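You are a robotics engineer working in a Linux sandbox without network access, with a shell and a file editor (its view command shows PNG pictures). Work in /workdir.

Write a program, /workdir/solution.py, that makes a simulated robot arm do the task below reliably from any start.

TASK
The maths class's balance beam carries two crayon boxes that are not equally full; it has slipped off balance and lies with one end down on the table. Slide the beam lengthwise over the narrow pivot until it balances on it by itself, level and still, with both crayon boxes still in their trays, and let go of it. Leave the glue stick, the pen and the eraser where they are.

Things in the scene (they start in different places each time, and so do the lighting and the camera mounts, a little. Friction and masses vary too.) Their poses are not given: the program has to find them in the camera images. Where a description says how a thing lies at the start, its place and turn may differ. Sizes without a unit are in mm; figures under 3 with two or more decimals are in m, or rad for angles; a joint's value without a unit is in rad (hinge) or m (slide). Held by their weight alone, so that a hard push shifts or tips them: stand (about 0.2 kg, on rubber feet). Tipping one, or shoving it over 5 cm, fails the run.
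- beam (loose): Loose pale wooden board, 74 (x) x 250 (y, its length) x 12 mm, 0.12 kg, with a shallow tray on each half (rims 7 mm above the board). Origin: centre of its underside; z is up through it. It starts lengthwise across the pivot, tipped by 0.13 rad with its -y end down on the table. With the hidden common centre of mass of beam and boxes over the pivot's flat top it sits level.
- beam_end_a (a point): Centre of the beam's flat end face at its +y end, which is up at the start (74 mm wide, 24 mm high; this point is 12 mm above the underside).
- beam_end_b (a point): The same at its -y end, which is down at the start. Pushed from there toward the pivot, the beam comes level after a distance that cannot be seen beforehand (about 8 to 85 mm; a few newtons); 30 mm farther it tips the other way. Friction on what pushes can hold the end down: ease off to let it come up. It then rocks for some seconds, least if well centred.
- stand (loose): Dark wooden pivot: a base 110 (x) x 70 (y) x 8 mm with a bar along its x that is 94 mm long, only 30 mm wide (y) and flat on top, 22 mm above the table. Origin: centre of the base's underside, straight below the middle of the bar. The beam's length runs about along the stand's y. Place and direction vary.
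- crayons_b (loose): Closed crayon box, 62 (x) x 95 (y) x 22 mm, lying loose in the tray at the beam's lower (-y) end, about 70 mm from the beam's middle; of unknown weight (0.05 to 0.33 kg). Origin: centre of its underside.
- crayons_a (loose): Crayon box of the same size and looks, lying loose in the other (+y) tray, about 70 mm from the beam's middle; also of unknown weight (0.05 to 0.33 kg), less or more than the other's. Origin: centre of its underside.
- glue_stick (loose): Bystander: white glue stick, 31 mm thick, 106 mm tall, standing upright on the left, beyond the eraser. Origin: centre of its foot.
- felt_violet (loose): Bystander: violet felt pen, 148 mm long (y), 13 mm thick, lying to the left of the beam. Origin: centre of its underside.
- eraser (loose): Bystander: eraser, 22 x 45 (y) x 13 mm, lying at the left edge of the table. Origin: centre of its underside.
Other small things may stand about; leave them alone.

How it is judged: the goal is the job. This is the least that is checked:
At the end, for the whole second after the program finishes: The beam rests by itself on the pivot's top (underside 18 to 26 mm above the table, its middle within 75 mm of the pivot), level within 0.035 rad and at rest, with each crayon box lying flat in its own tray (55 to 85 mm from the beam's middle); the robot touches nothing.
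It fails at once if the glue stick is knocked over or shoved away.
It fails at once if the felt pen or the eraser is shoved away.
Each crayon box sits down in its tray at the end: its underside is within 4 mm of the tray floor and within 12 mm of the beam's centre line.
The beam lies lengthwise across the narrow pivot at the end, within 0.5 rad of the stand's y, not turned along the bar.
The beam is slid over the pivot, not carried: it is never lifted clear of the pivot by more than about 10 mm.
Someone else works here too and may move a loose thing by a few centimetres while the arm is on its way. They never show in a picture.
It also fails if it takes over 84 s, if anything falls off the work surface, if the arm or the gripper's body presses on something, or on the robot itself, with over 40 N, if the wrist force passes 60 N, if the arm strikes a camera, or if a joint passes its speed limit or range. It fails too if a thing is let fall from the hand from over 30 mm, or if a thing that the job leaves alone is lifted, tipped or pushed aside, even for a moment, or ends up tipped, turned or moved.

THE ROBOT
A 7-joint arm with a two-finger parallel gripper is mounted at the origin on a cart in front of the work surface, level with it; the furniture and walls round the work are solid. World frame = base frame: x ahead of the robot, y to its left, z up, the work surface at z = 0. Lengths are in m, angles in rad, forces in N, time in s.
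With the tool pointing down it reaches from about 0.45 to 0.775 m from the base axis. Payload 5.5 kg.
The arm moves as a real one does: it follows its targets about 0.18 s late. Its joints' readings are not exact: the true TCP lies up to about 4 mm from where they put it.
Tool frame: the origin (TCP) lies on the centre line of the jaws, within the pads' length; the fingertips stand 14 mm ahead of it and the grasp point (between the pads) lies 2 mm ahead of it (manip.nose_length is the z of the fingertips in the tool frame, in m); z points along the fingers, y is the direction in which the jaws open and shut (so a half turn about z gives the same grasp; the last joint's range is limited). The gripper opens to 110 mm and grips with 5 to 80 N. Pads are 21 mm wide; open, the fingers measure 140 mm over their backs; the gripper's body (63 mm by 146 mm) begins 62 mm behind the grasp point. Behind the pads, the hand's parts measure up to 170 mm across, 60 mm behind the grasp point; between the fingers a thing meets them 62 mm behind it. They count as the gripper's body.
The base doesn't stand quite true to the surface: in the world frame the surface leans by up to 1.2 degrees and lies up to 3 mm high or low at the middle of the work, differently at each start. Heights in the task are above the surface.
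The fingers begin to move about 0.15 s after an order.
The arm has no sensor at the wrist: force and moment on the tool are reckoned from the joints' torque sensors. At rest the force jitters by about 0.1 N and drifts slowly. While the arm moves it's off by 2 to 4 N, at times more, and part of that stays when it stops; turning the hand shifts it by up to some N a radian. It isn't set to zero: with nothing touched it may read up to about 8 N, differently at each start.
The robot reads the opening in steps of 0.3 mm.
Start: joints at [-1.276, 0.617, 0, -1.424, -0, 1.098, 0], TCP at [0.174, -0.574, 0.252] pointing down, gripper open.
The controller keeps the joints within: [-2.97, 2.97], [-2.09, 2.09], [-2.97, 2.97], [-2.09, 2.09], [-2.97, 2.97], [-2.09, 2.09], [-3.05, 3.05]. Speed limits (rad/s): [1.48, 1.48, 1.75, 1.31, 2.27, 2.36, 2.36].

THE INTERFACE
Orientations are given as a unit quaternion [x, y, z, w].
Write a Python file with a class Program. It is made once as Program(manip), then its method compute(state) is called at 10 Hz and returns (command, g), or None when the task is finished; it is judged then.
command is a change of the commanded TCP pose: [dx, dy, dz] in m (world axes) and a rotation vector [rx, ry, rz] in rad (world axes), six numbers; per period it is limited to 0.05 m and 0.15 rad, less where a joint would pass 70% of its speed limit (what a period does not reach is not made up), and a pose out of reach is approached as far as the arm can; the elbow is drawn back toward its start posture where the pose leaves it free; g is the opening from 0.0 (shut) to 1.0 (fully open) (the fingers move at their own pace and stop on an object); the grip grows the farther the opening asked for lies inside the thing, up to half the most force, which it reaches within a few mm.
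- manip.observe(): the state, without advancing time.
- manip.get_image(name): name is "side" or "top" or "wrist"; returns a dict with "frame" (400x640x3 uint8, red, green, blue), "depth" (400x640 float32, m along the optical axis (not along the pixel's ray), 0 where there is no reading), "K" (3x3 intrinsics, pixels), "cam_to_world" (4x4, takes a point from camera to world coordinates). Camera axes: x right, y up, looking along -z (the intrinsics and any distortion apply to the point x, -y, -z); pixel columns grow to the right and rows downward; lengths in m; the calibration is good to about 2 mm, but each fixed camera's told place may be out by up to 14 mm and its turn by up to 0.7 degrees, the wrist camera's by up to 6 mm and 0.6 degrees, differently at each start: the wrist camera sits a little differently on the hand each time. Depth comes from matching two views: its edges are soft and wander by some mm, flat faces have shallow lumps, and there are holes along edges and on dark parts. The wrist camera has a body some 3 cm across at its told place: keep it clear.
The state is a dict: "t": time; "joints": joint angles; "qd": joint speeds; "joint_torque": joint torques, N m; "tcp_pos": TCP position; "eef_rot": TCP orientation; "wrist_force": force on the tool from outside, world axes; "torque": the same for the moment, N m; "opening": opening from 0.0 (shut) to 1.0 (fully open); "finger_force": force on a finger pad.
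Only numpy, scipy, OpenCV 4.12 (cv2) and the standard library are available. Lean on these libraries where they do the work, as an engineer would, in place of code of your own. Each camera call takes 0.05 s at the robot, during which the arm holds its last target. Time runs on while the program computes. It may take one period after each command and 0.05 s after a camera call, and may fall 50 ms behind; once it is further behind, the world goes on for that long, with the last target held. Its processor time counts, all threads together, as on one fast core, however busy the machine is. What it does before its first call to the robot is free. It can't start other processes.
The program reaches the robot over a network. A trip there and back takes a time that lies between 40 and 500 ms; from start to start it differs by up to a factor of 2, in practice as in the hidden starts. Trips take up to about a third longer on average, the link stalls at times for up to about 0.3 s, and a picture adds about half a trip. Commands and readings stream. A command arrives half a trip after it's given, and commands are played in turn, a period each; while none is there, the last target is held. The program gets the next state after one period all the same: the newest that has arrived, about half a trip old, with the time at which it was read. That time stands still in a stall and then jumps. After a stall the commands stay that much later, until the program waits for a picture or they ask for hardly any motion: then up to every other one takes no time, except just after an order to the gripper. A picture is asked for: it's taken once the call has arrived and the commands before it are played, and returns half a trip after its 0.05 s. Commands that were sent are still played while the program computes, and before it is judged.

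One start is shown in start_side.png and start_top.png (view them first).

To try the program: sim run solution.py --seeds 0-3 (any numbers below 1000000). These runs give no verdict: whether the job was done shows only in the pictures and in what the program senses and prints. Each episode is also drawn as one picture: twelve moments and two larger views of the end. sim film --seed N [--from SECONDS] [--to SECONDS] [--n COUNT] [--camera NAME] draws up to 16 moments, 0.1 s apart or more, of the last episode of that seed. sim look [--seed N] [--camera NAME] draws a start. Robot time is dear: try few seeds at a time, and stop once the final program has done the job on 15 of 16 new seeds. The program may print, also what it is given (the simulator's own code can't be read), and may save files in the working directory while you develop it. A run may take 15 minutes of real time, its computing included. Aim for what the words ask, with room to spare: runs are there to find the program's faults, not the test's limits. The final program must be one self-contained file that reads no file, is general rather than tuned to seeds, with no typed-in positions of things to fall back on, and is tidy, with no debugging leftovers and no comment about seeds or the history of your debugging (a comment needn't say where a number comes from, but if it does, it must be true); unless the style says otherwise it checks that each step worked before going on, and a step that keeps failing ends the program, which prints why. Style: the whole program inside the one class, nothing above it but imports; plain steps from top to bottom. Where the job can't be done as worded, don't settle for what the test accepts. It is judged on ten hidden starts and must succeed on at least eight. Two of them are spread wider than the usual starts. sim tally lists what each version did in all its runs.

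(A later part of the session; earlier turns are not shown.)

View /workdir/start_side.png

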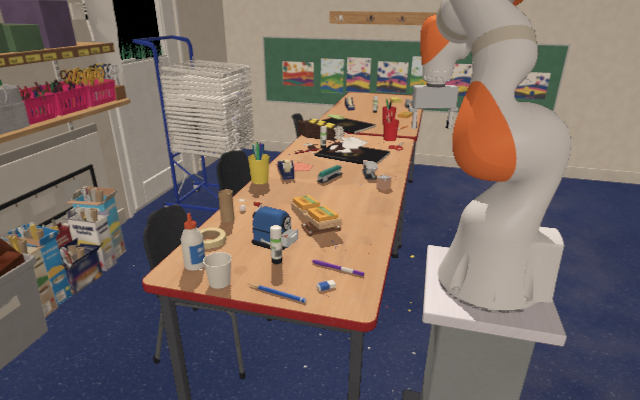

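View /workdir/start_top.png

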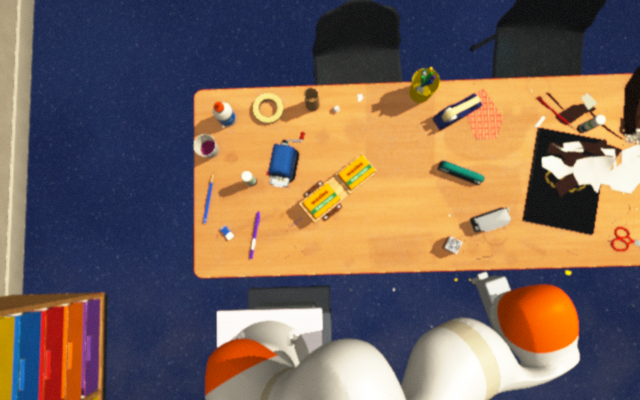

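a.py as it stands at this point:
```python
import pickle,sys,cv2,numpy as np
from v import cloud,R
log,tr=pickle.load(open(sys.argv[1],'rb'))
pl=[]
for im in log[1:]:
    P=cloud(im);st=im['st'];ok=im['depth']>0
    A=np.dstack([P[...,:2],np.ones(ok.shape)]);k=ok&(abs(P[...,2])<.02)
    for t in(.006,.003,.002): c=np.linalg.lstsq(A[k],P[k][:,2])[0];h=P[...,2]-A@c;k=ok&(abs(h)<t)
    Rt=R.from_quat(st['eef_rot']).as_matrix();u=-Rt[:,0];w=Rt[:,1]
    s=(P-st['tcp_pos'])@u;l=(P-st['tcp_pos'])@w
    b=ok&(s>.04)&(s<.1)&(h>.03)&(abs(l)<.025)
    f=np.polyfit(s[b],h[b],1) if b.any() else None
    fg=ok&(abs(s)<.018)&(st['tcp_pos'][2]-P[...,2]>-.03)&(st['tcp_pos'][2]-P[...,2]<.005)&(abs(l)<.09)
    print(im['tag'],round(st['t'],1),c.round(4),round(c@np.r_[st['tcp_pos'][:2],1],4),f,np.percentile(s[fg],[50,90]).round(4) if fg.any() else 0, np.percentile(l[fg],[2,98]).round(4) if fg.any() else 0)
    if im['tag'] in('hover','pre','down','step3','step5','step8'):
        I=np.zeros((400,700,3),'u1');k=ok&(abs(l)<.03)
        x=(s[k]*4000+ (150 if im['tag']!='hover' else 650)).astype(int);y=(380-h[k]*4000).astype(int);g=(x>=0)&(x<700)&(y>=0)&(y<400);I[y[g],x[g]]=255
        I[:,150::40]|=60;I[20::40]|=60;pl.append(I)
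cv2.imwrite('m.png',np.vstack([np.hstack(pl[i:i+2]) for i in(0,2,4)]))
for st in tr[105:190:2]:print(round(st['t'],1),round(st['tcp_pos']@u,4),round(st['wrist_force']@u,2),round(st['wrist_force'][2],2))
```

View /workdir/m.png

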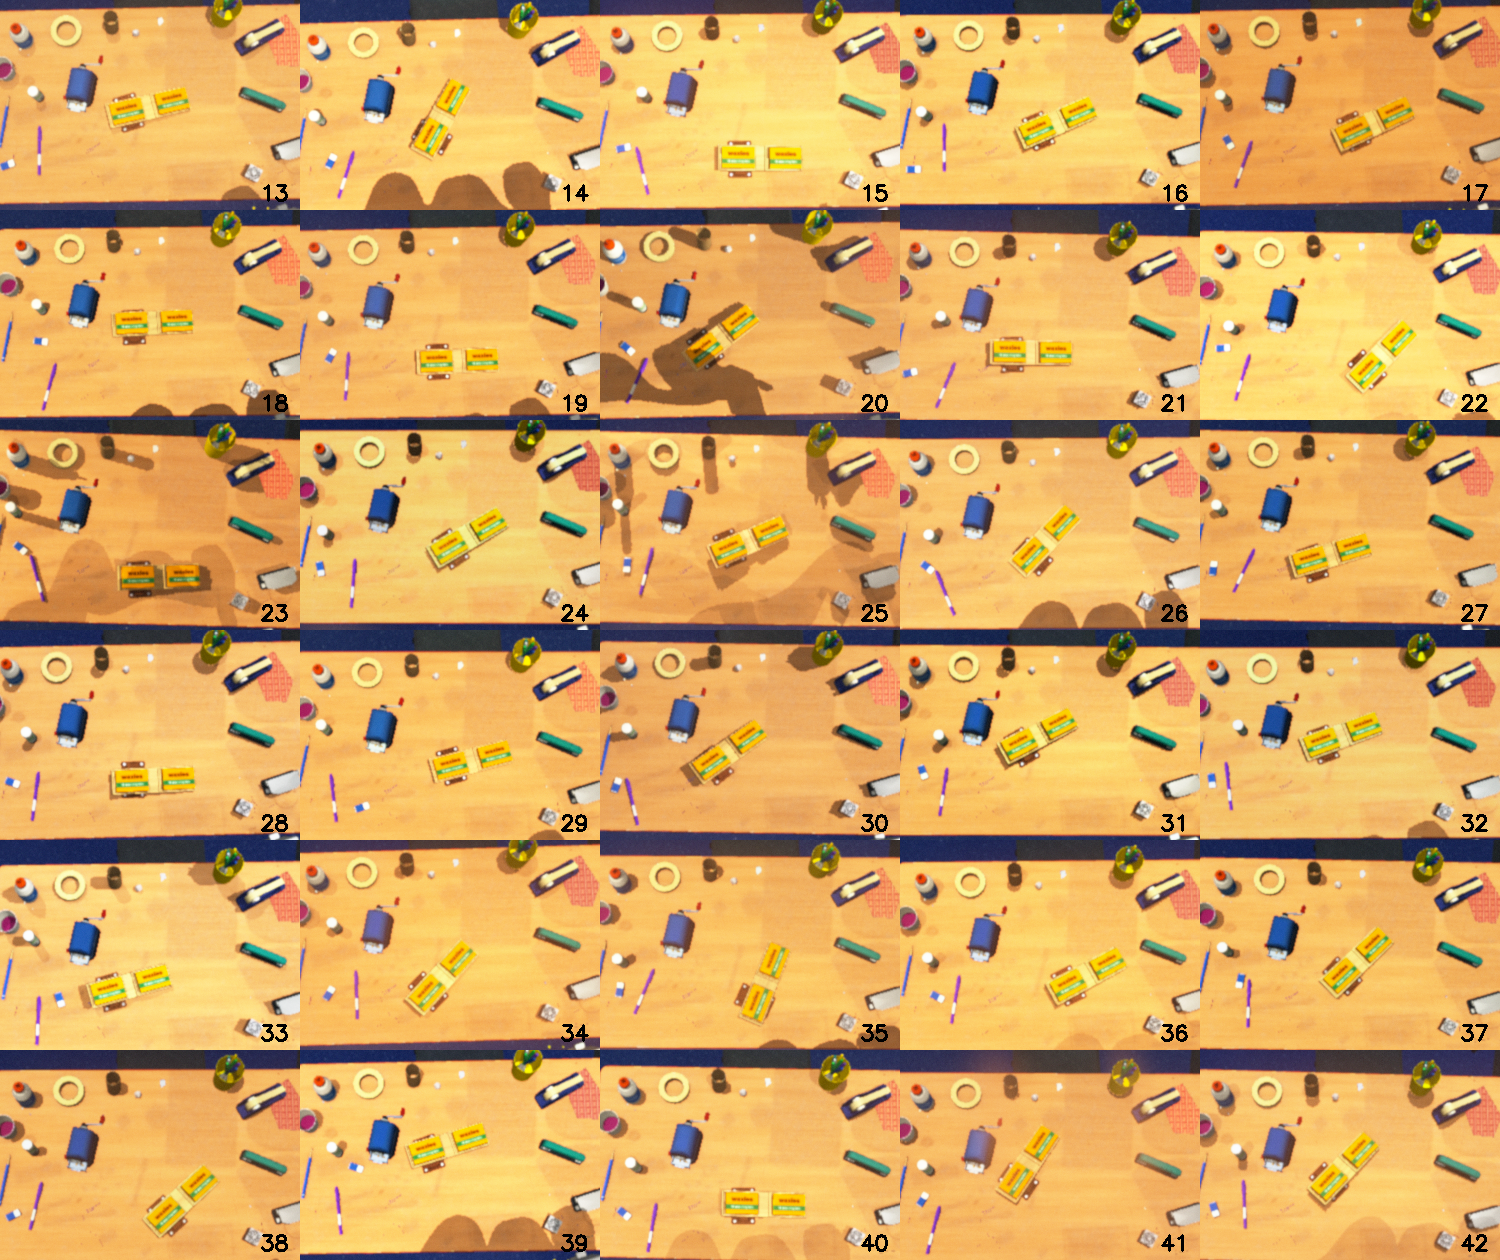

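```bash
cd /workdir; cat > solution.py <<'E'
from types import SimpleNamespace

import cv2
import numpy as np
from scipy.spatial.transform import Rotation


class Program:
    """Balances the beam by nudging its low end toward the pivot with two fingers.

    After every nudge the fingers ease off and the wrist camera, which rides
    over the beam, shows whether the end has come up. The steps are generators
    that yield one command per period. Heights are above the table.
    """

    # The things (m).
    LENGTH, WIDTH = 0.250, 0.074
    END_FACE = 0.024        # height of the beam's end face
    LID_HEIGHT = 0.034      # a box's lid above the beam's underside
    LID_WIDTH = 0.062
    LID_INSET = 0.0075      # from the beam's end to the lid
    PIVOT_HEIGHT = 0.022

    # The way of working (m).
    SURVEY_HEIGHT = 0.29    # TCP height that shows the whole beam
    READY_HEIGHT = 0.10     # TCP height for the last look before going down
    PUSH_HEIGHT = 0.026     # TCP height while pushing
    STANDOFF = 0.014        # gap to the end face on the way down
    NUDGE = 0.007
    EASE_OFF = 0.006
    CENTRING = 0.006        # last push, from near the pivot's edge toward its middle

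    PUSH_OPENING = 0.28     # both fingers on the end face keep the beam straight
    LEVEL = 0.02            # rad
    FORCE_LIMIT = 14.0      # N, change during a guarded move
    DEADLINE = 81.0         # s
    UP = np.array([0.0, 0.0, 1.0])

    class Retry(Exception):
        """A step did not work; the job is taken up again from a fresh look."""

    def __init__(self, manip):
        self.manip = manip
        self.state = None
        self.opening = 1.0
        self.steps = self.run()

    def compute(self, state):
        self.state = state
        if state["t"] > self.DEADLINE:
            self.say("giving up: out of time")
            return None
        command = next(self.steps, None)
        return None if command is None else (command, self.opening)

    def say(self, text):
        print(f"{self.state['t']:5.1f} s  {text}")

    # ------------------------------------------------------------------ the job

    def run(self):
        beam = None
        for _ in range(5):
            try:
                if beam is None:
                    beam = self.find_beam("top")
                beam = yield from self.survey(beam)
                if abs(beam.tilt) < self.LEVEL:
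                    self.say(f"done: the beam rests level by itself (tilt {beam.tilt:.3f} rad)")
                    return
                yield from self.go_behind_low_end(beam)
                yield from self.nudge_until_level(beam)
            except self.Retry as why:
                self.say(f"step failed: {why}")
            yield from self.withdraw()
        self.say("giving up: the beam is not balanced after repeated tries")

    def survey(self, beam):
        """Looks at the whole beam from above, once it lies still."""
        self.opening = 1.0
        place = beam.centre + 0.05 * beam.ahead
        place *= max(1.0, 0.42 / np.linalg.norm(place))
        yield from self.move_to(place + self.SURVEY_HEIGHT * self.UP, beam.ahead)
        beam = yield from self.wait_until_still(lambda: self.find_beam("wrist"))
        self.say(f"beam at {beam.centre[:2].round(3)}, tilt {beam.tilt:.3f} rad, "
                 f"{1000 * beam.room:.0f} mm free ahead")
        return beam

    def go_behind_low_end(self, beam):
        """Lowers the fingers just behind the low end, square to its face."""
        self.opening = self.PUSH_OPENING
        place = beam.centre - (self.LENGTH / 2 + 0.028) * beam.ahead
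        yield from self.move_to(place + self.READY_HEIGHT * self.UP, beam.ahead)
        self.fingers = self.find_fingers()
        for _ in range(4):
            end = self.find_end()
            place = self.hand_place(end, self.STANDOFF)
            if np.linalg.norm((place - self.state["tcp_pos"])[:2]) < 0.006:
                break
            yield from self.move_to(place + self.READY_HEIGHT * self.UP, end.ahead)
        else:
            raise self.Retry("could not line up with the low end")
        yield from self.move_to(place + self.PUSH_HEIGHT * self.UP, end.ahead,
                                speed=0.08, guarded=True)

    def nudge_until_level(self, beam):
        """Nudges and eases off until the end stays up, then centres the beam."""
        first = end = self.find_end()
        ahead = self.hand_ahead()
        for _ in range(20):
            travel = (end.point - first.point) @ ahead
            if travel + self.NUDGE + self.CENTRING > beam.room - 0.003:
                raise self.Retry("something stands in the beam's way")
            yield from self.push(end, self.NUDGE)
            end = self.find_end()
            if end.is_down:
                yield from self.hold(2)
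                end = self.find_end()
            if not end.is_down:
                end = yield from self.wait_until_still(self.find_end, tolerance=0.02)
            self.say(f"slid {1000 * (end.point - first.point) @ ahead:.0f} mm, tilt {end.tilt:.3f} rad")
            if not end.is_down:
                break
        else:
            raise self.Retry("the low end does not come up")
        if end.tilt < -0.06:
            raise self.Retry("the beam tipped the other way")
        yield from self.push(end, self.CENTRING)
        end = self.find_end()
        self.say(f"slid {1000 * (end.point - first.point) @ ahead:.0f} mm, tilt {end.tilt:.3f} rad")

    def push(self, end, distance):
        """Closes the gap to the end face, pushes it by distance and eases off."""
        ahead = self.hand_ahead()
        offset = self.hand_place(end, 0.0) - self.state["tcp_pos"]
        gap, aside = offset @ ahead, offset @ np.cross(self.UP, ahead)
        if not -0.004 < gap < 0.025 or abs(aside) > 0.012:
            raise self.Retry("the beam's end is no longer in front of the fingers")
        stroke = (gap + distance) * ahead
        self.say(f"gap {gap:.4f} aside {aside:.4f} lift {end.lift:.4f} yaw {np.cross(ahead,end.ahead)[2]:.3f}")
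        yield from self.glide(stroke, speed=0.03, guarded=True)
        yield from self.hold(2)
        yield from self.glide(-self.EASE_OFF * ahead, speed=0.04)
        yield from self.hold(4)

    def withdraw(self):
        """Backs away from the end face and rises clear of everything."""
        height = self.state["tcp_pos"][2]
        if height < 0.08:
            yield from self.glide(-0.006 * self.hand_ahead(), speed=0.04)
        if height < 0.18:
            yield from self.glide((0.18 - height) * self.UP, speed=0.2)
        yield from self.settle()

    def wait_until_still(self, look, tolerance=0.003):
        """Repeats look() at uneven intervals until the tilt has stopped changing."""
        tilts = []
        for count in range(30):
            seen = look()
            tilts.append(seen.tilt)
            if len(tilts) >= 4 and np.ptp(tilts[-4:]) < tolerance:
                return seen
            yield from self.hold(1 + count % 2)
        raise self.Retry("the beam keeps rocking")

    # ------------------------------------------------------------------- motion

    def hand_ahead(self):
        """Level direction from the fingers to the camera's side of the hand."""
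        x_axis = Rotation.from_quat(self.state["eef_rot"]).as_matrix()[:, 0]
        return self.direction(np.arctan2(-x_axis[1], -x_axis[0]))

    def hand_place(self, end, gap):
        """Point on the table under the TCP when the fingers are gap short of the end face."""
        left = np.cross(self.UP, end.ahead)
        return end.point - (self.fingers.front + gap) * end.ahead - self.fingers.left * left

    def turn_to(self, ahead, position):
        """Turn about the vertical to face ahead, the way round that the last joint allows."""
        joints, now = self.state["joints"], self.hand_ahead()
        wound = joints[0] - joints[6]
        yaw = wound + self.wrap(np.arctan2(now[1], now[0]) - wound)
        turn = self.wrap(np.arctan2(ahead[1], ahead[0]) - yaw)
        twist = yaw + turn - np.arctan2(position[1], position[0])
        if abs(twist) > np.pi + (0.2 if abs(turn) < 0.5 else 0.0):
            turn -= np.sign(twist) * 2 * np.pi
        return turn

    def move_to(self, position, ahead, speed=0.28, guarded=False):
        """Moves the downward-pointing hand to position, facing ahead, and checks that it arrived."""
        for _ in range(3):
            z_axis = Rotation.from_quat(self.state["eef_rot"]).as_matrix()[:, 2]
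            turn = self.turn_to(ahead, position) * self.UP + np.cross(z_axis, -self.UP)
            yield from self.glide(position - self.state["tcp_pos"], speed, turn, guarded)
            yield from self.settle()
            if (np.linalg.norm(position - self.state["tcp_pos"]) < 0.003
                    and abs(self.turn_to(ahead, position)) < 0.08):
                return
        raise self.Retry(f"the hand does not reach {position.round(3)}")

    def glide(self, shift, speed, turn=(0.0, 0.0, 0.0), guarded=False):
        """Streams a smooth relative move; a guarded one backs out on meeting resistance."""
        seconds = 1.5 * max(np.linalg.norm(shift) / speed, np.linalg.norm(turn) / 1.3)
        phase = np.linspace(0.0, 1.0, max(2, int(np.ceil(10 * seconds))) + 1)
        force = np.array(self.state["wrist_force"])
        sent = []
        for share in np.diff(phase ** 2 * (3 - 2 * phase)):
            sent.append(share * np.r_[shift, turn])
            yield sent[-1]
            if guarded and np.linalg.norm(self.state["wrist_force"] - force) > self.FORCE_LIMIT:
                yield -np.sum(sent[-5:], axis=0)
                yield from self.settle()
                raise self.Retry("the hand met resistance")

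    def hold(self, periods):
        for _ in range(periods):
            yield np.zeros(6)

    def settle(self):
        """Waits until the readings show the arm at rest after the last command."""
        start = self.state["t"]
        for _ in range(25):
            yield np.zeros(6)
            if self.state["t"] > start + 0.45 and np.abs(self.state["qd"]).max() < 0.008:
                return

    # ------------------------------------------------------------------- vision

    def scan(self, camera):
        """Takes a picture: world points, their heights above the fitted table, and colours."""
        image = self.manip.get_image(camera)
        self.state = self.manip.observe()
        stride = 2 if camera == "wrist" else 1
        depth, K, pose = image["depth"][::stride, ::stride], image["K"], image["cam_to_world"]
        rows, cols = np.indices(depth.shape) * stride
        points = np.dstack([(cols - K[0, 2]) / K[0, 0] * depth,
                            (K[1, 2] - rows) / K[1, 1] * depth, -depth])
        points = points @ pose[:3, :3].T + pose[:3, 3]
        reach = np.hypot(points[..., 0], points[..., 1])
        valid = (depth > 0) & (points[..., 0] > 0.2) & (reach < 0.95)
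        low = points[valid & (np.abs(points[..., 2]) < 0.035)][::5]
        if len(low) < 200:
            raise self.Retry(f"the {camera} camera does not show the table")
        table = self.fit_plane(low, (0.012, 0.006, 0.004, 0.003))
        height = np.where(valid, points[..., 2] - self.plane_z(table, points), -1.0)
        return SimpleNamespace(points=points, height=height, table=table,
                               colour=image["frame"][::stride, ::stride].astype(float))

    def find_beam(self, camera):
        """Finds the raised, warm-coloured patch of the beam's size; ahead points uphill."""
        view = self.scan(camera)
        warm = view.colour[..., 2] < 0.85 * view.colour[..., :2].max(axis=-1)
        mask = (warm & (view.height > 0.018) & (view.height < 0.125)).astype(np.uint8)
        for operation in (cv2.MORPH_CLOSE, cv2.MORPH_OPEN):
            mask = cv2.morphologyEx(mask, operation, np.ones((3, 3), np.uint8))
        patches = self.patches(mask, (view.height > 0.018) & (view.height < 0.125))
        outlines = [self.outline(view.points[patch]) for patch in patches]
        misfits = [abs(o.length - self.LENGTH) + abs(o.width - self.WIDTH) for o in outlines]
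        if not misfits or min(misfits) > 0.06:
            raise self.Retry(f"the {camera} camera does not show the beam")
        patch, beam = patches[np.argmin(misfits)], outlines[np.argmin(misfits)]

        along, across = self.local(view.points, beam.centre, beam.ahead)
        lids = patch & (np.abs(across) < 0.018) & (np.abs(np.abs(along) - 0.07) < 0.028)
        lid_plane = self.fit_plane(np.c_[along[lids], across[lids], view.height[lids]], (0.006,))
        beam.tilt = np.arctan(lid_plane[0])
        if beam.tilt < -self.LEVEL or (beam.tilt < self.LEVEL and beam.ahead @ self.hand_ahead() < 0):
            beam.ahead, beam.tilt, along = -beam.ahead, -beam.tilt, -along

        blocking = ((view.height > 0.018) & (along > self.LENGTH / 2 + 0.012)
                    & (np.abs(across) < self.WIDTH / 2 + 0.003))
        beam.room = np.sort(np.r_[along[blocking], [0.3] * 5])[4] - self.LENGTH / 2
        return beam

    def find_end(self):
        """Locates the near end of the beam from the lid of the box in front of the fingers."""
        view = self.scan("wrist")
        ahead, hand = self.hand_ahead(), self.state["tcp_pos"]
        along, across = self.local(view.points, hand, ahead)
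        surface = np.dstack([along, across, view.height])
        raised = (view.height > 0.03) & (view.height < 0.11) & (along > -0.03)
        core = raised & (along > 0.045) & (along < 0.09) & (np.abs(across) < 0.022)
        if core.sum() < 150:
            raise self.Retry("no crayon box in front of the fingers")
        lid_plane = self.fit_plane(surface[core], (0.004, 0.002))
        flat = raised & (np.abs(view.height - self.plane_z(lid_plane, surface)) < 0.0015)
        mask = cv2.morphologyEx(flat.astype(np.uint8), cv2.MORPH_CLOSE, np.ones((2, 2), np.uint8))
        mask = cv2.morphologyEx(mask, cv2.MORPH_OPEN, np.ones((5, 5), np.uint8))
        patches = self.patches(mask, flat)
        if not patches:
            raise self.Retry("the box's lid cannot be made out")
        lid = max(patches, key=lambda patch: (patch & core).sum())
        box = self.outline(view.points[lid], near=ahead)
        if abs(box.width - self.LID_WIDTH) > 0.008:
            raise self.Retry("the box's lid cannot be made out")

        # From the lid's near edge to the part of the end face that sticks out most.
        edge = box.centre - box.length / 2 * box.ahead
        tilt = np.arctan(lid_plane[0])
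        drop = self.LID_HEIGHT - (self.END_FACE if tilt > 0 else 0.0)
        point = edge - (self.LID_INSET * np.cos(tilt) - drop * np.sin(tilt)) * box.ahead
        point[2] = self.plane_z(view.table, point)
        edge_height = self.plane_z(lid_plane, np.array(self.local(edge, hand, ahead)))
        lift = edge_height - self.LID_HEIGHT * np.cos(tilt) - self.LID_INSET * np.sin(tilt)
        return SimpleNamespace(point=point, ahead=box.ahead, tilt=tilt, lift=lift, is_down=lift < 0.003)

    def find_fingers(self):
        """Where the camera sees the fingers' front faces; this cancels its mounting error."""
        view = self.scan("wrist")
        hand = self.state["tcp_pos"]
        along, across = self.local(view.points, hand, self.hand_ahead())
        above = view.points[..., 2] - hand[2]
        seen = ((view.height > 0) & (above > 0) & (above < 0.03)
                & (np.abs(along - 0.01) < 0.012) & (np.abs(across) < 0.045))
        if seen.sum() < 50:
            raise self.Retry("the wrist camera does not show the fingers")
        front = np.percentile(along[seen], 70)
        face = seen & (np.abs(along - front) < 0.001)
        return SimpleNamespace(front=front, left=np.percentile(across[face], [2, 98]).mean())

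    # ----------------------------------------------------------------- geometry

    def patches(self, mask, keep):
        """The sizeable connected parts of mask, each cut down to keep."""
        count, labels, stats, _ = cv2.connectedComponentsWithStats(mask, connectivity=4)
        found = [(labels == i) & keep for i in range(1, count) if stats[i, cv2.CC_STAT_AREA] > 200]
        return [patch for patch in found if patch.sum() > 150]

    def outline(self, points, near=None):
        """Tightest rectangle round points in plan; ahead is its long side, or the side nearest near."""
        (x, y), size, degrees = cv2.minAreaRect(points[:, :2].astype(np.float32))
        sides = [self.direction(np.radians(degrees + 90 * k)) for k in range(4)]
        k = int(np.argmax(size if near is None else np.dot(sides, near)))
        return SimpleNamespace(centre=np.array([x, y, 0.0]), ahead=sides[k],
                               length=size[k % 2], width=size[1 - k % 2])

    def local(self, points, origin, ahead):
        """Distances of points ahead of origin and to its left."""
        return (points - origin) @ ahead, (points - origin) @ np.cross(self.UP, ahead)

    def fit_plane(self, points, tolerances):
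        """Fits z = a x + b y + c, dropping outliers at each of the tolerances in turn."""
        terms = np.c_[points[:, :2], np.ones(len(points))]
        plane = np.linalg.lstsq(terms, points[:, 2], rcond=None)[0]
        for tolerance in tolerances:
            close = np.abs(terms @ plane - points[:, 2]) < tolerance
            plane = np.linalg.lstsq(terms[close], points[close, 2], rcond=None)[0]
        return plane

    @staticmethod
    def plane_z(plane, points):
        return points[..., :2] @ plane[:2] + plane[2]

    @staticmethod
    def direction(angle):
        return np.array([np.cos(angle), np.sin(angle), 0.0])

    @staticmethod
    def wrap(angle):
        return (angle + np.pi) % (2 * np.pi) - np.pi
E
cat > off.py <<'E'
import pickle,sys,glob,time,numpy as np
from solution import Program
np.set_printoptions(precision=4,suppress=True)
class M:
    def get_image(s,n): return s.im
    def observe(s): return s.im['st']
m=M();p=Program(m)
def t(f):
    t0=time.process_time()
    try: r=f(); return {k:(np.round(v,4)) for k,v in vars(r).items() if np.size(v)<5},round(time.process_time()-t0,3)
    except p.Retry as e: return e
if len(sys.argv)==1:
  for f in sorted(glob.glob('d/s*')):
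    d=pickle.load(open(f,'rb'));m.im=d['top'];m.im['st']=d['st'];print(t(lambda:p.find_beam('top')))
log,_=pickle.load(open((sys.argv+['d/p4.pkl'])[1],'rb'))
for im in log[1:]:
    m.im=im
    print(im['tag'],t(lambda:p.find_beam('wrist')) if im['tag'] in('hover','end','find_beam') else t(p.find_end))
    if im['tag']=='pre':print(t(p.find_fingers))
E
python3 off.py | sed 's/np.float64//g;s/array//g'
```

```text
({'centre': ([ 0.5174, -0.2271,  0.    ]), 'ahead': ([0.0316, 0.9995, 0.    ]), 'length': (0.2532), 'width': (0.0921), 'tilt': (0.1553), 'room': (0.0255)}, 0.276)
({'centre': ([ 0.5629, -0.2472,  0.    ]), 'ahead': ([-0.1114,  0.9938,  0.    ]), 'length': (0.255), 'width': (0.0939), 'tilt': (0.1262), 'room': (0.032)}, 0.135)
({'centre': ([ 0.5006, -0.2088,  0.    ]), 'ahead': ([-0.8851,  0.4654,  0.    ]), 'length': (0.2566), 'width': (0.0935), 'tilt': (0.1318), 'room': (0.175)}, 0.103)
({'centre': ([ 0.4498, -0.2548,  0.    ]), 'ahead': ([-0.3717,  0.9284,  0.    ]), 'length': (0.2549), 'width': (0.0986), 'tilt': (0.1135), 'room': (0.175)}, 0.071)
hover ({'centre': ([ 0.5206, -0.2364,  0.    ]), 'ahead': ([-0.9014,  0.4329,  0.    ]), 'length': (0.2554), 'width': (0.0939), 'tilt': (0.1336), 'room': (0.175)}, 0.074)
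Traceback (most recent call last):
numpy._core._exceptions._UFuncOutputCastingError: Cannot cast ufunc 'multiply' output from dtype('float64') to dtype('bool') with casting rule 'same_kind'

During handling of the above exception, another exception occurred:

Traceback (most recent call last):
  File "/workdir/off.py", line 18, in <module>
    print(im['tag'],t(lambda:p.find_beam('wrist')) if im['tag'] in('hover','end','find_beam') else t(p.find_end))
                                                                                                   ~^^^^^^^^^^^^
  File "/workdir/off.py", line 10, in t
    try: r=f(); return {k:(np.round(v,4)) for k,v in vars(r).items() if np.size(v)<5},round(time.process_time()-t0,3)
                           ~~~~~~~~^^^^^
numpy._core._exceptions._UFuncOutputCastingError: Cannot cast ufunc 'multiply' output from dtype('float64') to dtype('bool') with casting rule 'same_kind'
```

```bash
cd /workdir; python3 - <<'E'
s=open('solution.py').read()
a=s.index("        mask = (warm &");b=s.index("        blocking =")
s=s[:a]+'''        raised = (view.height > 0.018) & (view.height < 0.125)
        mask = (warm & raised).astype(np.uint8)
        for operation in (cv2.MORPH_CLOSE, cv2.MORPH_OPEN):
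            mask = cv2.morphologyEx(mask, operation, np.ones((3, 3), np.uint8))
        patches = self.patches(mask, raised)
        outlines = [self.outline(view.points[patch]) for patch in patches]
        misfits = [abs(o.length - self.LENGTH) + abs(o.width - self.BAR_LENGTH) for o in outlines]
        if not misfits or min(misfits) > 0.07:
            raise self.Retry(f"the {camera} camera does not show the beam")
        patch, rough = patches[np.argmin(misfits)], outlines[np.argmin(misfits)]

        # The two lids lie in one plane, which gives the tilt and a sharper outline.
        along, across = self.local(view.points, rough.centre, rough.ahead)
        surface = np.dstack([along, across, view.height])
        core = patch & (np.abs(across) < 0.015) & (np.abs(np.abs(along) - 0.07) < 0.028)
        lid_plane = self.fit_plane(surface[core], (0.008, 0.005))
        lids = patch & (np.abs(view.height - self.plane_z(lid_plane, surface)) < 0.004)
        beam = self.outline(view.points[lids], near=rough.ahead)
        beam.tilt = np.arctan(lid_plane[0])
        if beam.tilt < 0:
            beam.ahead, beam.tilt = -beam.ahead, -beam.tilt

        along, across = self.local(view.points, beam.centre, beam.ahead)
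'''+s[b:]
s=s.replace("    PIVOT_HEIGHT = 0.022\n","    BAR_LENGTH = 0.094      # the pivot's bar, which shows on both sides of the beam\n")
s=s.replace('''        yield from self.move_to(place + self.SURVEY_HEIGHT * self.UP, beam.ahead)''','''        yield from self.move_to(place + self.SURVEY_HEIGHT * self.UP, beam.ahead)''')
open('solution.py','w').write(s)
E
sed -i 's/np.round(v,4)/np.round(v*1.0,4)/' off.py; python3 off.py | sed 's/np.float64//g;s/array//g'
```

```text
({'centre': ([ 0.5195, -0.2349,  0.    ]), 'ahead': ([-0.0264,  0.9997,  0.    ]), 'length': (0.232), 'width': (0.0585), 'tilt': (0.1527), 'room': (0.0355)}, 0.368)
({'centre': ([ 0.566 , -0.2495,  0.    ]), 'ahead': ([-0.1846,  0.9828,  0.    ]), 'length': (0.2266), 'width': (0.0643), 'tilt': (0.1253), 'room': (0.0441)}, 0.088)
({'centre': ([ 0.5054, -0.2119,  0.    ]), 'ahead': ([-0.904 ,  0.4275,  0.    ]), 'length': (0.2325), 'width': (0.0631), 'tilt': (0.1348), 'room': (0.175)}, 0.134)
({'centre': ([ 0.4557, -0.2538,  0.    ]), 'ahead': ([-0.3887,  0.9214,  0.    ]), 'length': (0.2357), 'width': (0.0633), 'tilt': (0.1106), 'room': (0.175)}, 0.072)
hover ({'centre': ([ 0.5228, -0.2391,  0.    ]), 'ahead': ([-0.9032,  0.4292,  0.    ]), 'length': (0.2333), 'width': (0.0618), 'tilt': (0.1337), 'room': (0.175)}, 0.075)
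pre ({'point': ([ 0.6317, -0.2901,  0.0004]), 'ahead': ([-0.9043,  0.4268,  0.    ]), 'tilt': (0.1312), 'lift': (0.0001), 'is_down': (1.0)}, 0.017)
({'front': (0.0086), 'left': (0.005)}, 0.013)
down ({'point': ([ 0.632 , -0.2913,  0.0006]), 'ahead': ([-0.9017,  0.4324,  0.    ]), 'tilt': (0.1349), 'lift': (-0.0003), 'is_down': (1.0)}, 0.018)
step0 ({'point': ([ 0.6226, -0.2871,  0.0007]), 'ahead': ([-0.8994,  0.4372,  0.    ]), 'tilt': (0.1417), 'lift': (-0.0002), 'is_down': (1.0)}, 0.016)
step1 ({'point': ([ 0.613 , -0.2818,  0.0008]), 'ahead': ([-0.9022,  0.4312,  0.    ]), 'tilt': (0.0461), 'lift': (0.0156), 'is_down': (0.0)}, 0.013)
step2 ({'point': ([ 0.604 , -0.2775,  0.0009]), 'ahead': ([-0.9039,  0.4278,  0.    ]), 'tilt': (0.017), 'lift': (0.0202), 'is_down': (0.0)}, 0.013)
step3 ({'point': ([ 0.5952, -0.2738,  0.001 ]), 'ahead': ([-0.8995,  0.4369,  0.    ]), 'tilt': (0.0005), 'lift': (0.0224), 'is_down': (0.0)}, 0.014)
step4 ({'point': ([ 0.5779, -0.2654,  0.0012]), 'ahead': ([-0.9017,  0.4324,  0.    ]), 'tilt': (-0.2182), 'lift': (0.0538), 'is_down': (0.0)}, 0.014)
step5 ({'point': ([ 0.5728, -0.2626,  0.0012]), 'ahead': ([-0.9026,  0.4304,  0.    ]), 'tilt': (-0.2076), 'lift': (0.0508), 'is_down': (0.0)}, 0.015)
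step6 ({'point': ([ 0.5636, -0.2583,  0.0014]), 'ahead': ([-0.9037,  0.4282,  0.    ]), 'tilt': (-0.1884), 'lift': (0.0463), 'is_down': (0.0)}, 0.017)
step7 ({'point': ([ 0.5548, -0.254 ,  0.0015]), 'ahead': ([-0.9045,  0.4264,  0.    ]), 'tilt': (-0.1734), 'lift': (0.0426), 'is_down': (0.0)}, 0.017)
step8 ({'point': ([ 0.5454, -0.2499,  0.0016]), 'ahead': ([-0.9042,  0.4271,  0.    ]), 'tilt': (-0.1599), 'lift': (0.0394), 'is_down': (0.0)}, 0.017)
end ({'centre': ([ 0.4321, -0.1954,  0.    ]), 'ahead': ([ 0.9047, -0.426 , -0.    ]), 'length': (0.2347), 'width': (0.0615), 'tilt': (0.1594), 'room': (0.0189)}, 0.023)
```

```bash
cd /workdir; python3 - <<'E'
s=open('solution.py').read()
s=s.replace('''        blocking = ((view.height > 0.018) & (along > self.LENGTH / 2 + 0.012)
                    & (np.abs(across) < self.WIDTH / 2 + 0.003))
''','''        blocking = raised & (along > self.LENGTH / 2 + 0.012) & (np.abs(across) < self.WIDTH / 2 + 0.003)
''')
s=s.replace('''            yield from self.push(end, self.NUDGE)
''','''            yield from self.push(end, self.NUDGE)
            beam.centre = (end.point + self.LENGTH / 2 * ahead) * [1, 1, 0]
''')
open('solution.py','w').write(s)
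E
cat > dbg_tail.py <<'E'

import pickle, os, sys
_P = Program
class Program(_P):
    def __init__(s, m):
        s.log=[]; s.tr=[]
        class M:
            def get_image(_, n):
                im=m.get_image(n); im['st']=m.observe(); im['tag']=sys._getframe(2).f_code.co_name; s.log.append(im); return im
            def observe(_): return m.observe()
        super().__init__(M())
    def compute(s, st):
        s.tr.append(st); r=super().compute(st)
        if r is None:
            f=f'/workdir/d/r{len(os.listdir("/workdir/d"))}.pkl'; pickle.dump((s.log,s.tr),open(f,'wb')); print(f)
        return r
E
cat solution.py dbg_tail.py > dbg.py; time sim run dbg.py --seeds 2,10,18 
```

```text
seed 2: stopped at 70.37 s: the program stopped with an error, or used up its computing time (70.37 s, 0.19 s of it while the program computed)
  peaks (forces smoothed over 0.04 s; joint_speed as a share of its limit): {'wrist_N': 2.21, 'joint_speed': 0.31}
  printed:
    Traceback (most recent call last):
      File "/workdir/dbg.py", line 381, in compute
        f=f'/workdir/d/r{len(os.listdir("/workdir/d"))}.pkl'; pickle.dump((s.log,s.tr),open(f,'wb')); print(f)
                                                              ~~~~~~~~~~~^^^^^^^^^^^^^^^^^^^^^^^^^^^
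    OSError: [Errno 27] File too large
      7.4 s  beam at [ 0.517 -0.245], tilt 0.133 rad, 34 mm free ahead
     14.8 s  gap 0.0133 aside 0.0004 lift -0.0002 yaw 0.005
     17.4 s  slid 5 mm, tilt 0.138 rad
     17.4 s  gap 0.0036 aside 0.0003 lift -0.0002 yaw -0.001
     19.6 s  slid 9 mm, tilt 0.142 rad
     19.6 s  gap 0.0037 aside 0.0005 lift -0.0001 yaw -0.002
     21.7 s  slid 14 mm, tilt 0.146 rad
     21.7 s  gap 0.0032 aside 0.0006 lift -0.0001 yaw -0.003
     23.8 s  slid 18 mm, tilt 0.150 rad
     23.8 s  gap 0.0031 aside 0.0002 lift -0.0002 yaw -0.001
     25.9 s  slid 22 mm, tilt 0.153 rad
     25.9 s  step failed: something stands in the beam's way
     31.2 s  beam at [ 0.518 -0.225], tilt 0.153 rad, 13 mm free ahead
     36.6 s  step failed: something stands in the beam's way
     41.9 s  beam at [ 0.518 -0.224], tilt 0.153 rad, 13 mm free ahead
     47.5 s  step failed: something stands in the beam's way
     52.7 s  beam at [ 0.518 -0.224], tilt 0.153 rad, 13 mm free ahead
     58.0 s  step failed: something stands in the beam's way
     63.0 s  beam at [ 0.518 -0.224], tilt 0.152 rad, 13 mm free ahead
     68.3 s  step failed: something stands in the beam's way
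     70.3 s  giving up: the beam is not balanced after repeated tries
seed 10: stopped at 74.59 s: the program stopped with an error, or used up its computing time (74.59 s, 0.18 s of it while the program computed)
  peaks (forces smoothed over 0.04 s; joint_speed as a share of its limit): {'wrist_N': 3.16, 'joint_speed': 0.35}
  printed:
    Traceback (most recent call last):
      File "/workdir/dbg.py", line 381, in compute
        f=f'/workdir/d/r{len(os.listdir("/workdir/d"))}.pkl'; pickle.dump((s.log,s.tr),open(f,'wb')); print(f)
                                                              ~~~~~~~~~~~^^^^^^^^^^^^^^^^^^^^^^^^^^^
    OSError: [Errno 27] File too large
      7.6 s  beam at [ 0.563 -0.265], tilt 0.131 rad, 44 mm free ahead
     14.9 s  gap 0.0140 aside -0.0003 lift -0.0001 yaw 0.004
     17.4 s  slid 4 mm, tilt 0.139 rad
     17.4 s  gap 0.0035 aside 0.0003 lift -0.0002 yaw 0.003
     19.4 s  slid 9 mm, tilt 0.142 rad
     19.4 s  gap 0.0036 aside 0.0004 lift -0.0001 yaw 0.005
     21.4 s  slid 13 mm, tilt 0.147 rad
     21.4 s  gap 0.0028 aside 0.0006 lift -0.0003 yaw 0.003
     23.3 s  slid 17 mm, tilt 0.151 rad
     23.3 s  gap 0.0029 aside 0.0007 lift -0.0002 yaw 0.001
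     25.2 s  slid 21 mm, tilt 0.155 rad
     25.2 s  gap 0.0031 aside 0.0010 lift -0.0002 yaw 0.001
     27.3 s  slid 25 mm, tilt 0.158 rad
     27.3 s  gap 0.0033 aside 0.0004 lift -0.0001 yaw 0.006
     29.4 s  slid 29 mm, tilt 0.163 rad
     29.4 s  step failed: something stands in the beam's way
     34.2 s  beam at [ 0.556 -0.236], tilt 0.160 rad, 16 mm free ahead
     39.4 s  gap 0.0120 aside 0.0002 lift -0.0002 yaw -0.002
     41.8 s  slid 4 mm, tilt 0.167 rad
     41.8 s  step failed: something stands in the beam's way
     47.1 s  beam at [ 0.555 -0.232], tilt 0.165 rad, 13 mm free ahead
     52.5 s  step failed: something stands in the beam's way
     57.3 s  beam at [ 0.556 -0.233], tilt 0.166 rad, 14 mm free ahead
     62.5 s  step failed: something stands in the beam's way
     67.3 s  beam at [ 0.555 -0.232], tilt 0.166 rad, 13 mm free ahead
     72.6 s  step failed: something stands in the beam's way
     74.6 s  giving up: the beam is not balanced after repeated tries
seed 18: stopped at 47.02 s: the program stopped with an error, or used up its computing time (47.02 s, 0.09 s of it while the program computed)
  peaks (forces smoothed over 0.04 s; joint_speed as a share of its limit): {'wrist_N': 2.59, 'joint_speed': 0.33}
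  printed:
    Traceback (most recent call last):
      File "/workdir/dbg.py", line 381, in compute
        f=f'/workdir/d/r{len(os.listdir("/workdir/d"))}.pkl'; pickle.dump((s.log,s.tr),open(f,'wb')); print(f)
                                                              ~~~~~~~~~~~^^^^^^^^^^^^^^^^^^^^^^^^^^^
    OSError: [Errno 27] File too large
      7.3 s  beam at [ 0.533 -0.277], tilt 0.133 rad, 64 mm free ahead
     14.7 s  gap 0.0135 aside 0.0007 lift -0.0003 yaw -0.004
     17.2 s  slid 5 mm, tilt 0.137 rad
     17.2 s  gap 0.0039 aside 0.0013 lift -0.0003 yaw -0.008
     19.2 s  slid 9 mm, tilt 0.143 rad
     19.2 s  gap 0.0033 aside 0.0004 lift -0.0004 yaw -0.000
     21.2 s  slid 14 mm, tilt 0.147 rad
     21.2 s  gap 0.0035 aside 0.0006 lift -0.0004 yaw 0.003
     23.1 s  slid 19 mm, tilt 0.151 rad
     23.1 s  gap 0.0039 aside 0.0008 lift -0.0003 yaw 0.003
     25.1 s  slid 23 mm, tilt 0.157 rad
     25.1 s  gap 0.0035 aside 0.0009 lift -0.0005 yaw -0.000
     27.1 s  slid 28 mm, tilt 0.163 rad
     27.1 s  gap 0.0036 aside 0.0010 lift -0.0005 yaw -0.001
     29.1 s  slid 32 mm, tilt 0.166 rad
     29.1 s  gap 0.0035 aside 0.0005 lift -0.0004 yaw 0.003
     31.2 s  slid 36 mm, tilt 0.174 rad
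     31.2 s  gap 0.0033 aside 0.0007 lift -0.0005 yaw 0.001
     33.1 s  slid 41 mm, tilt 0.178 rad
     33.1 s  gap 0.0036 aside 0.0010 lift -0.0004 yaw -0.003
     35.1 s  slid 46 mm, tilt 0.185 rad
     35.1 s  gap 0.0037 aside 0.0007 lift -0.0004 yaw 0.001
     40.7 s  slid 52 mm, tilt 0.006 rad
     40.7 s  gap 0.0050 aside 0.0013 lift 0.0217 yaw -0.007
     42.3 s  slid 55 mm, tilt 0.001 rad
     47.0 s  beam at [ 0.53 -0.22], tilt 0.001 rad, 100 mm free ahead
     47.0 s  done: the beam rests level by itself (tilt 0.001 rad)
seed 2 drawn, picture: /workdir/pics/film_8_2.png
seed 10 drawn, picture: /workdir/pics/film_8_10.png
seed 18 drawn, picture: /workdir/pics/film_8_18.png
3 run

real	2m8.218s
user	0m0.037s
sys	0m0.015s
```

View /workdir/pics/film_8_2.png

View /workdir/pics/film_8_10.png

View /workdir/pics/film_8_18.png

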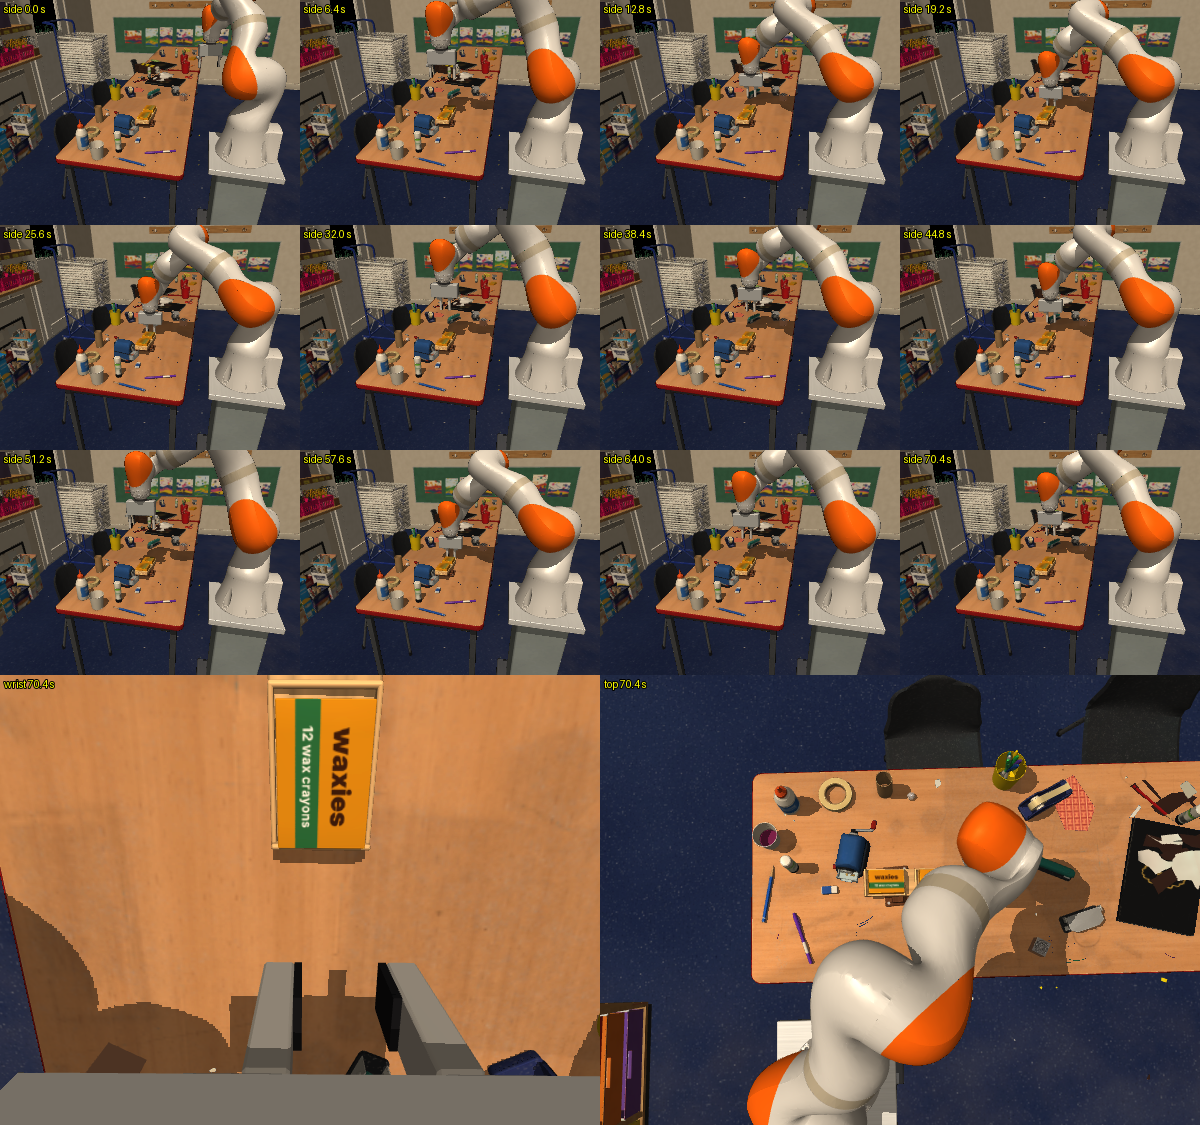

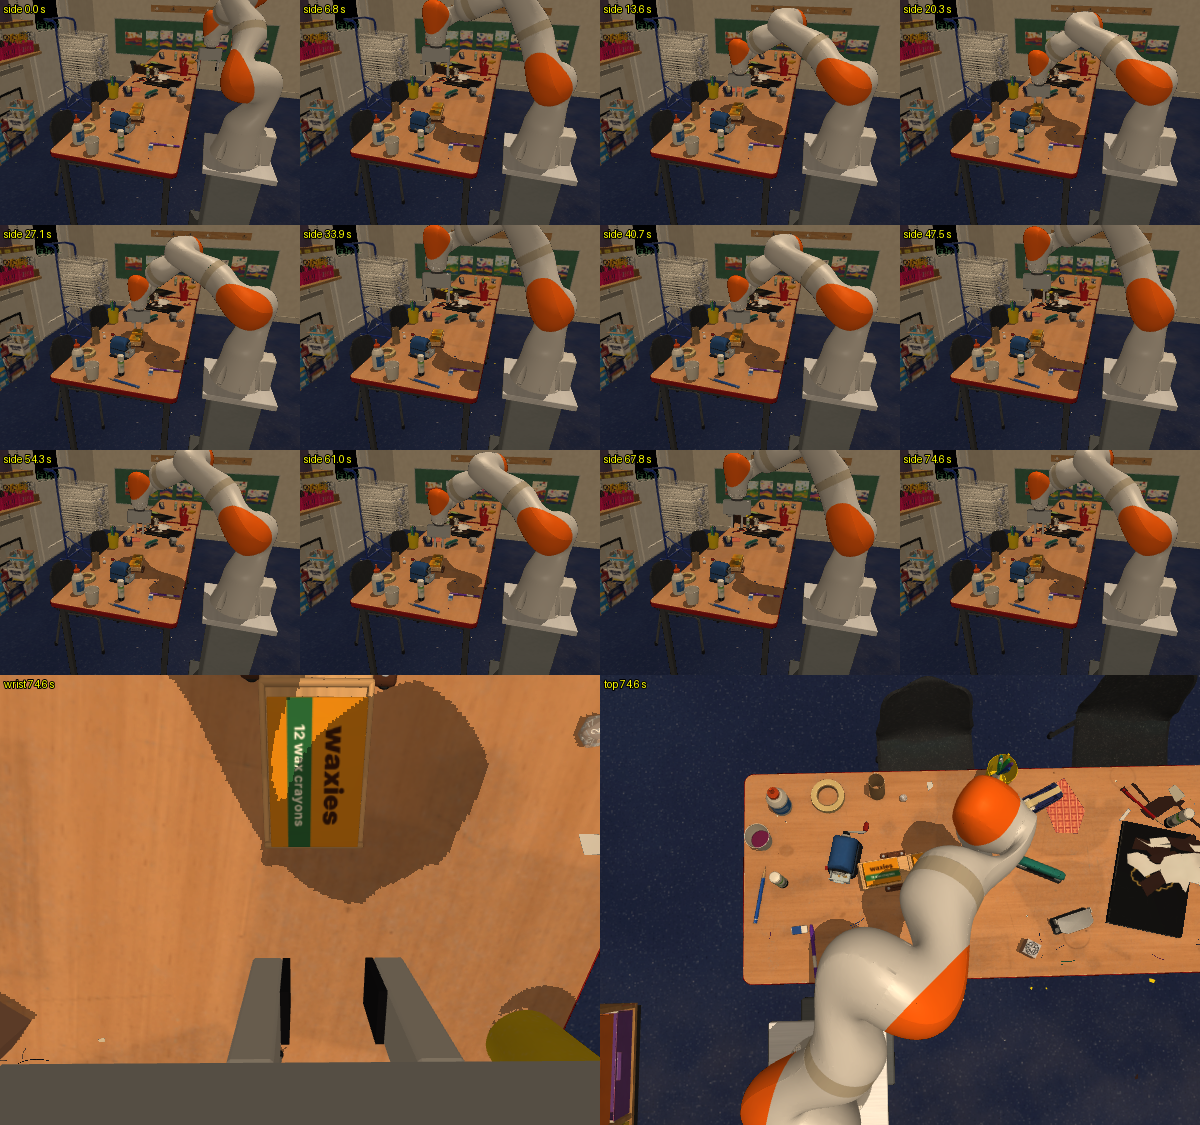

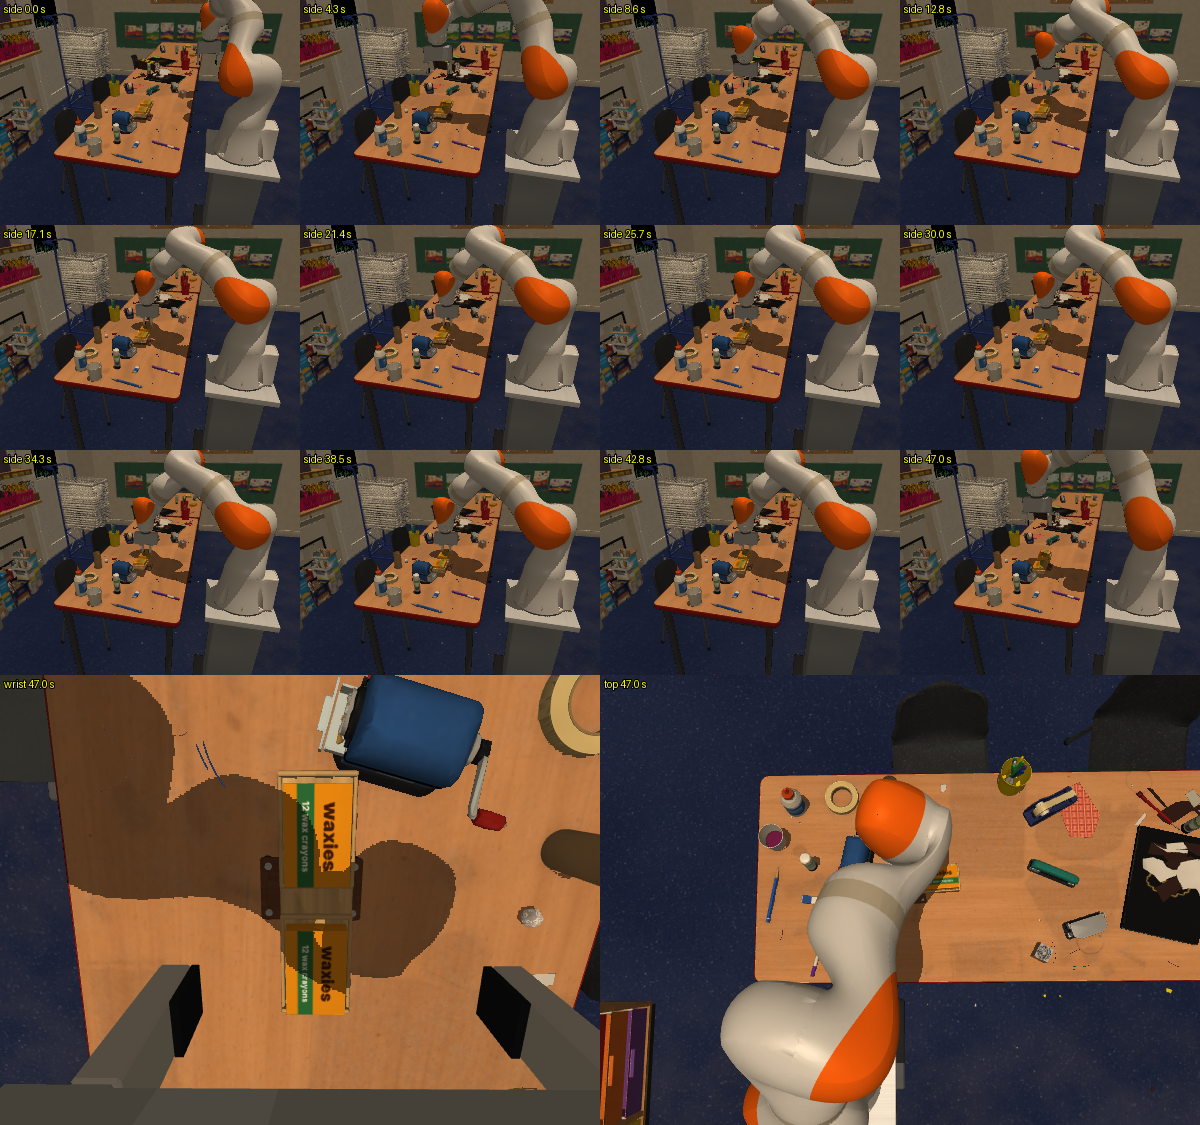

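```bash
cd /workdir; rm -f d/r*; cat > surv_tail.py <<'E'

import pickle, os
_P = Program
class Program(_P):
    def run(s):
        beam = s.find_beam("top")
        beam = yield from s.survey(beam)
        im = s.manip.get_image('wrist'); im['st']=s.manip.observe()
        f=f'/workdir/d/h{len(os.listdir("/workdir/d")):02d}.pkl'; pickle.dump(im,open(f,'wb')); print(f)
E
cat solution.py surv_tail.py > dbg.py; sim run dbg.py --seeds 2,10,13,39,35,33 | grep -v peaks
```

```text
seed 2: ran (9.12 s, 0.37 s of it while the program computed)
  printed:
      7.6 s  beam at [ 0.518 -0.246], tilt 0.134 rad, 35 mm free ahead
    /workdir/d/h08.pkl
seed 10: ran (9.14 s, 0.32 s of it while the program computed)
  printed:
      7.7 s  beam at [ 0.563 -0.264], tilt 0.133 rad, 44 mm free ahead
    /workdir/d/h07.pkl
seed 13: ran (8.72 s, 0.08 s of it while the program computed)
  printed:
      7.3 s  beam at [ 0.537 -0.261], tilt 0.136 rad, 65 mm free ahead
    /workdir/d/h05.pkl
seed 39: ran (9.07 s, 0.1 s of it while the program computed)
  printed:
      7.6 s  beam at [ 0.577 -0.255], tilt 0.133 rad, 44 mm free ahead
    /workdir/d/h06.pkl
seed 35: ran (7.83 s, 0.06 s of it while the program computed)
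  printed:
      6.3 s  beam at [ 0.457 -0.323], tilt 0.135 rad, 175 mm free ahead
    /workdir/d/h09.pkl
seed 33: ran (8.68 s)
  printed:
      7.2 s  beam at [ 0.458 -0.193], tilt 0.133 rad, 175 mm free ahead
    /workdir/d/h10.pkl
seed 2 drawn, picture: /workdir/pics/film_14_2.png
seed 10 drawn, picture: /workdir/pics/film_14_10.png
seed 13 drawn, picture: /workdir/pics/film_14_13.png
seed 33 drawn, picture: /workdir/pics/film_14_33.png
seed 35 drawn, picture: /workdir/pics/film_14_35.png
seed 39 drawn, picture: /workdir/pics/film_14_39.png
6 run
```

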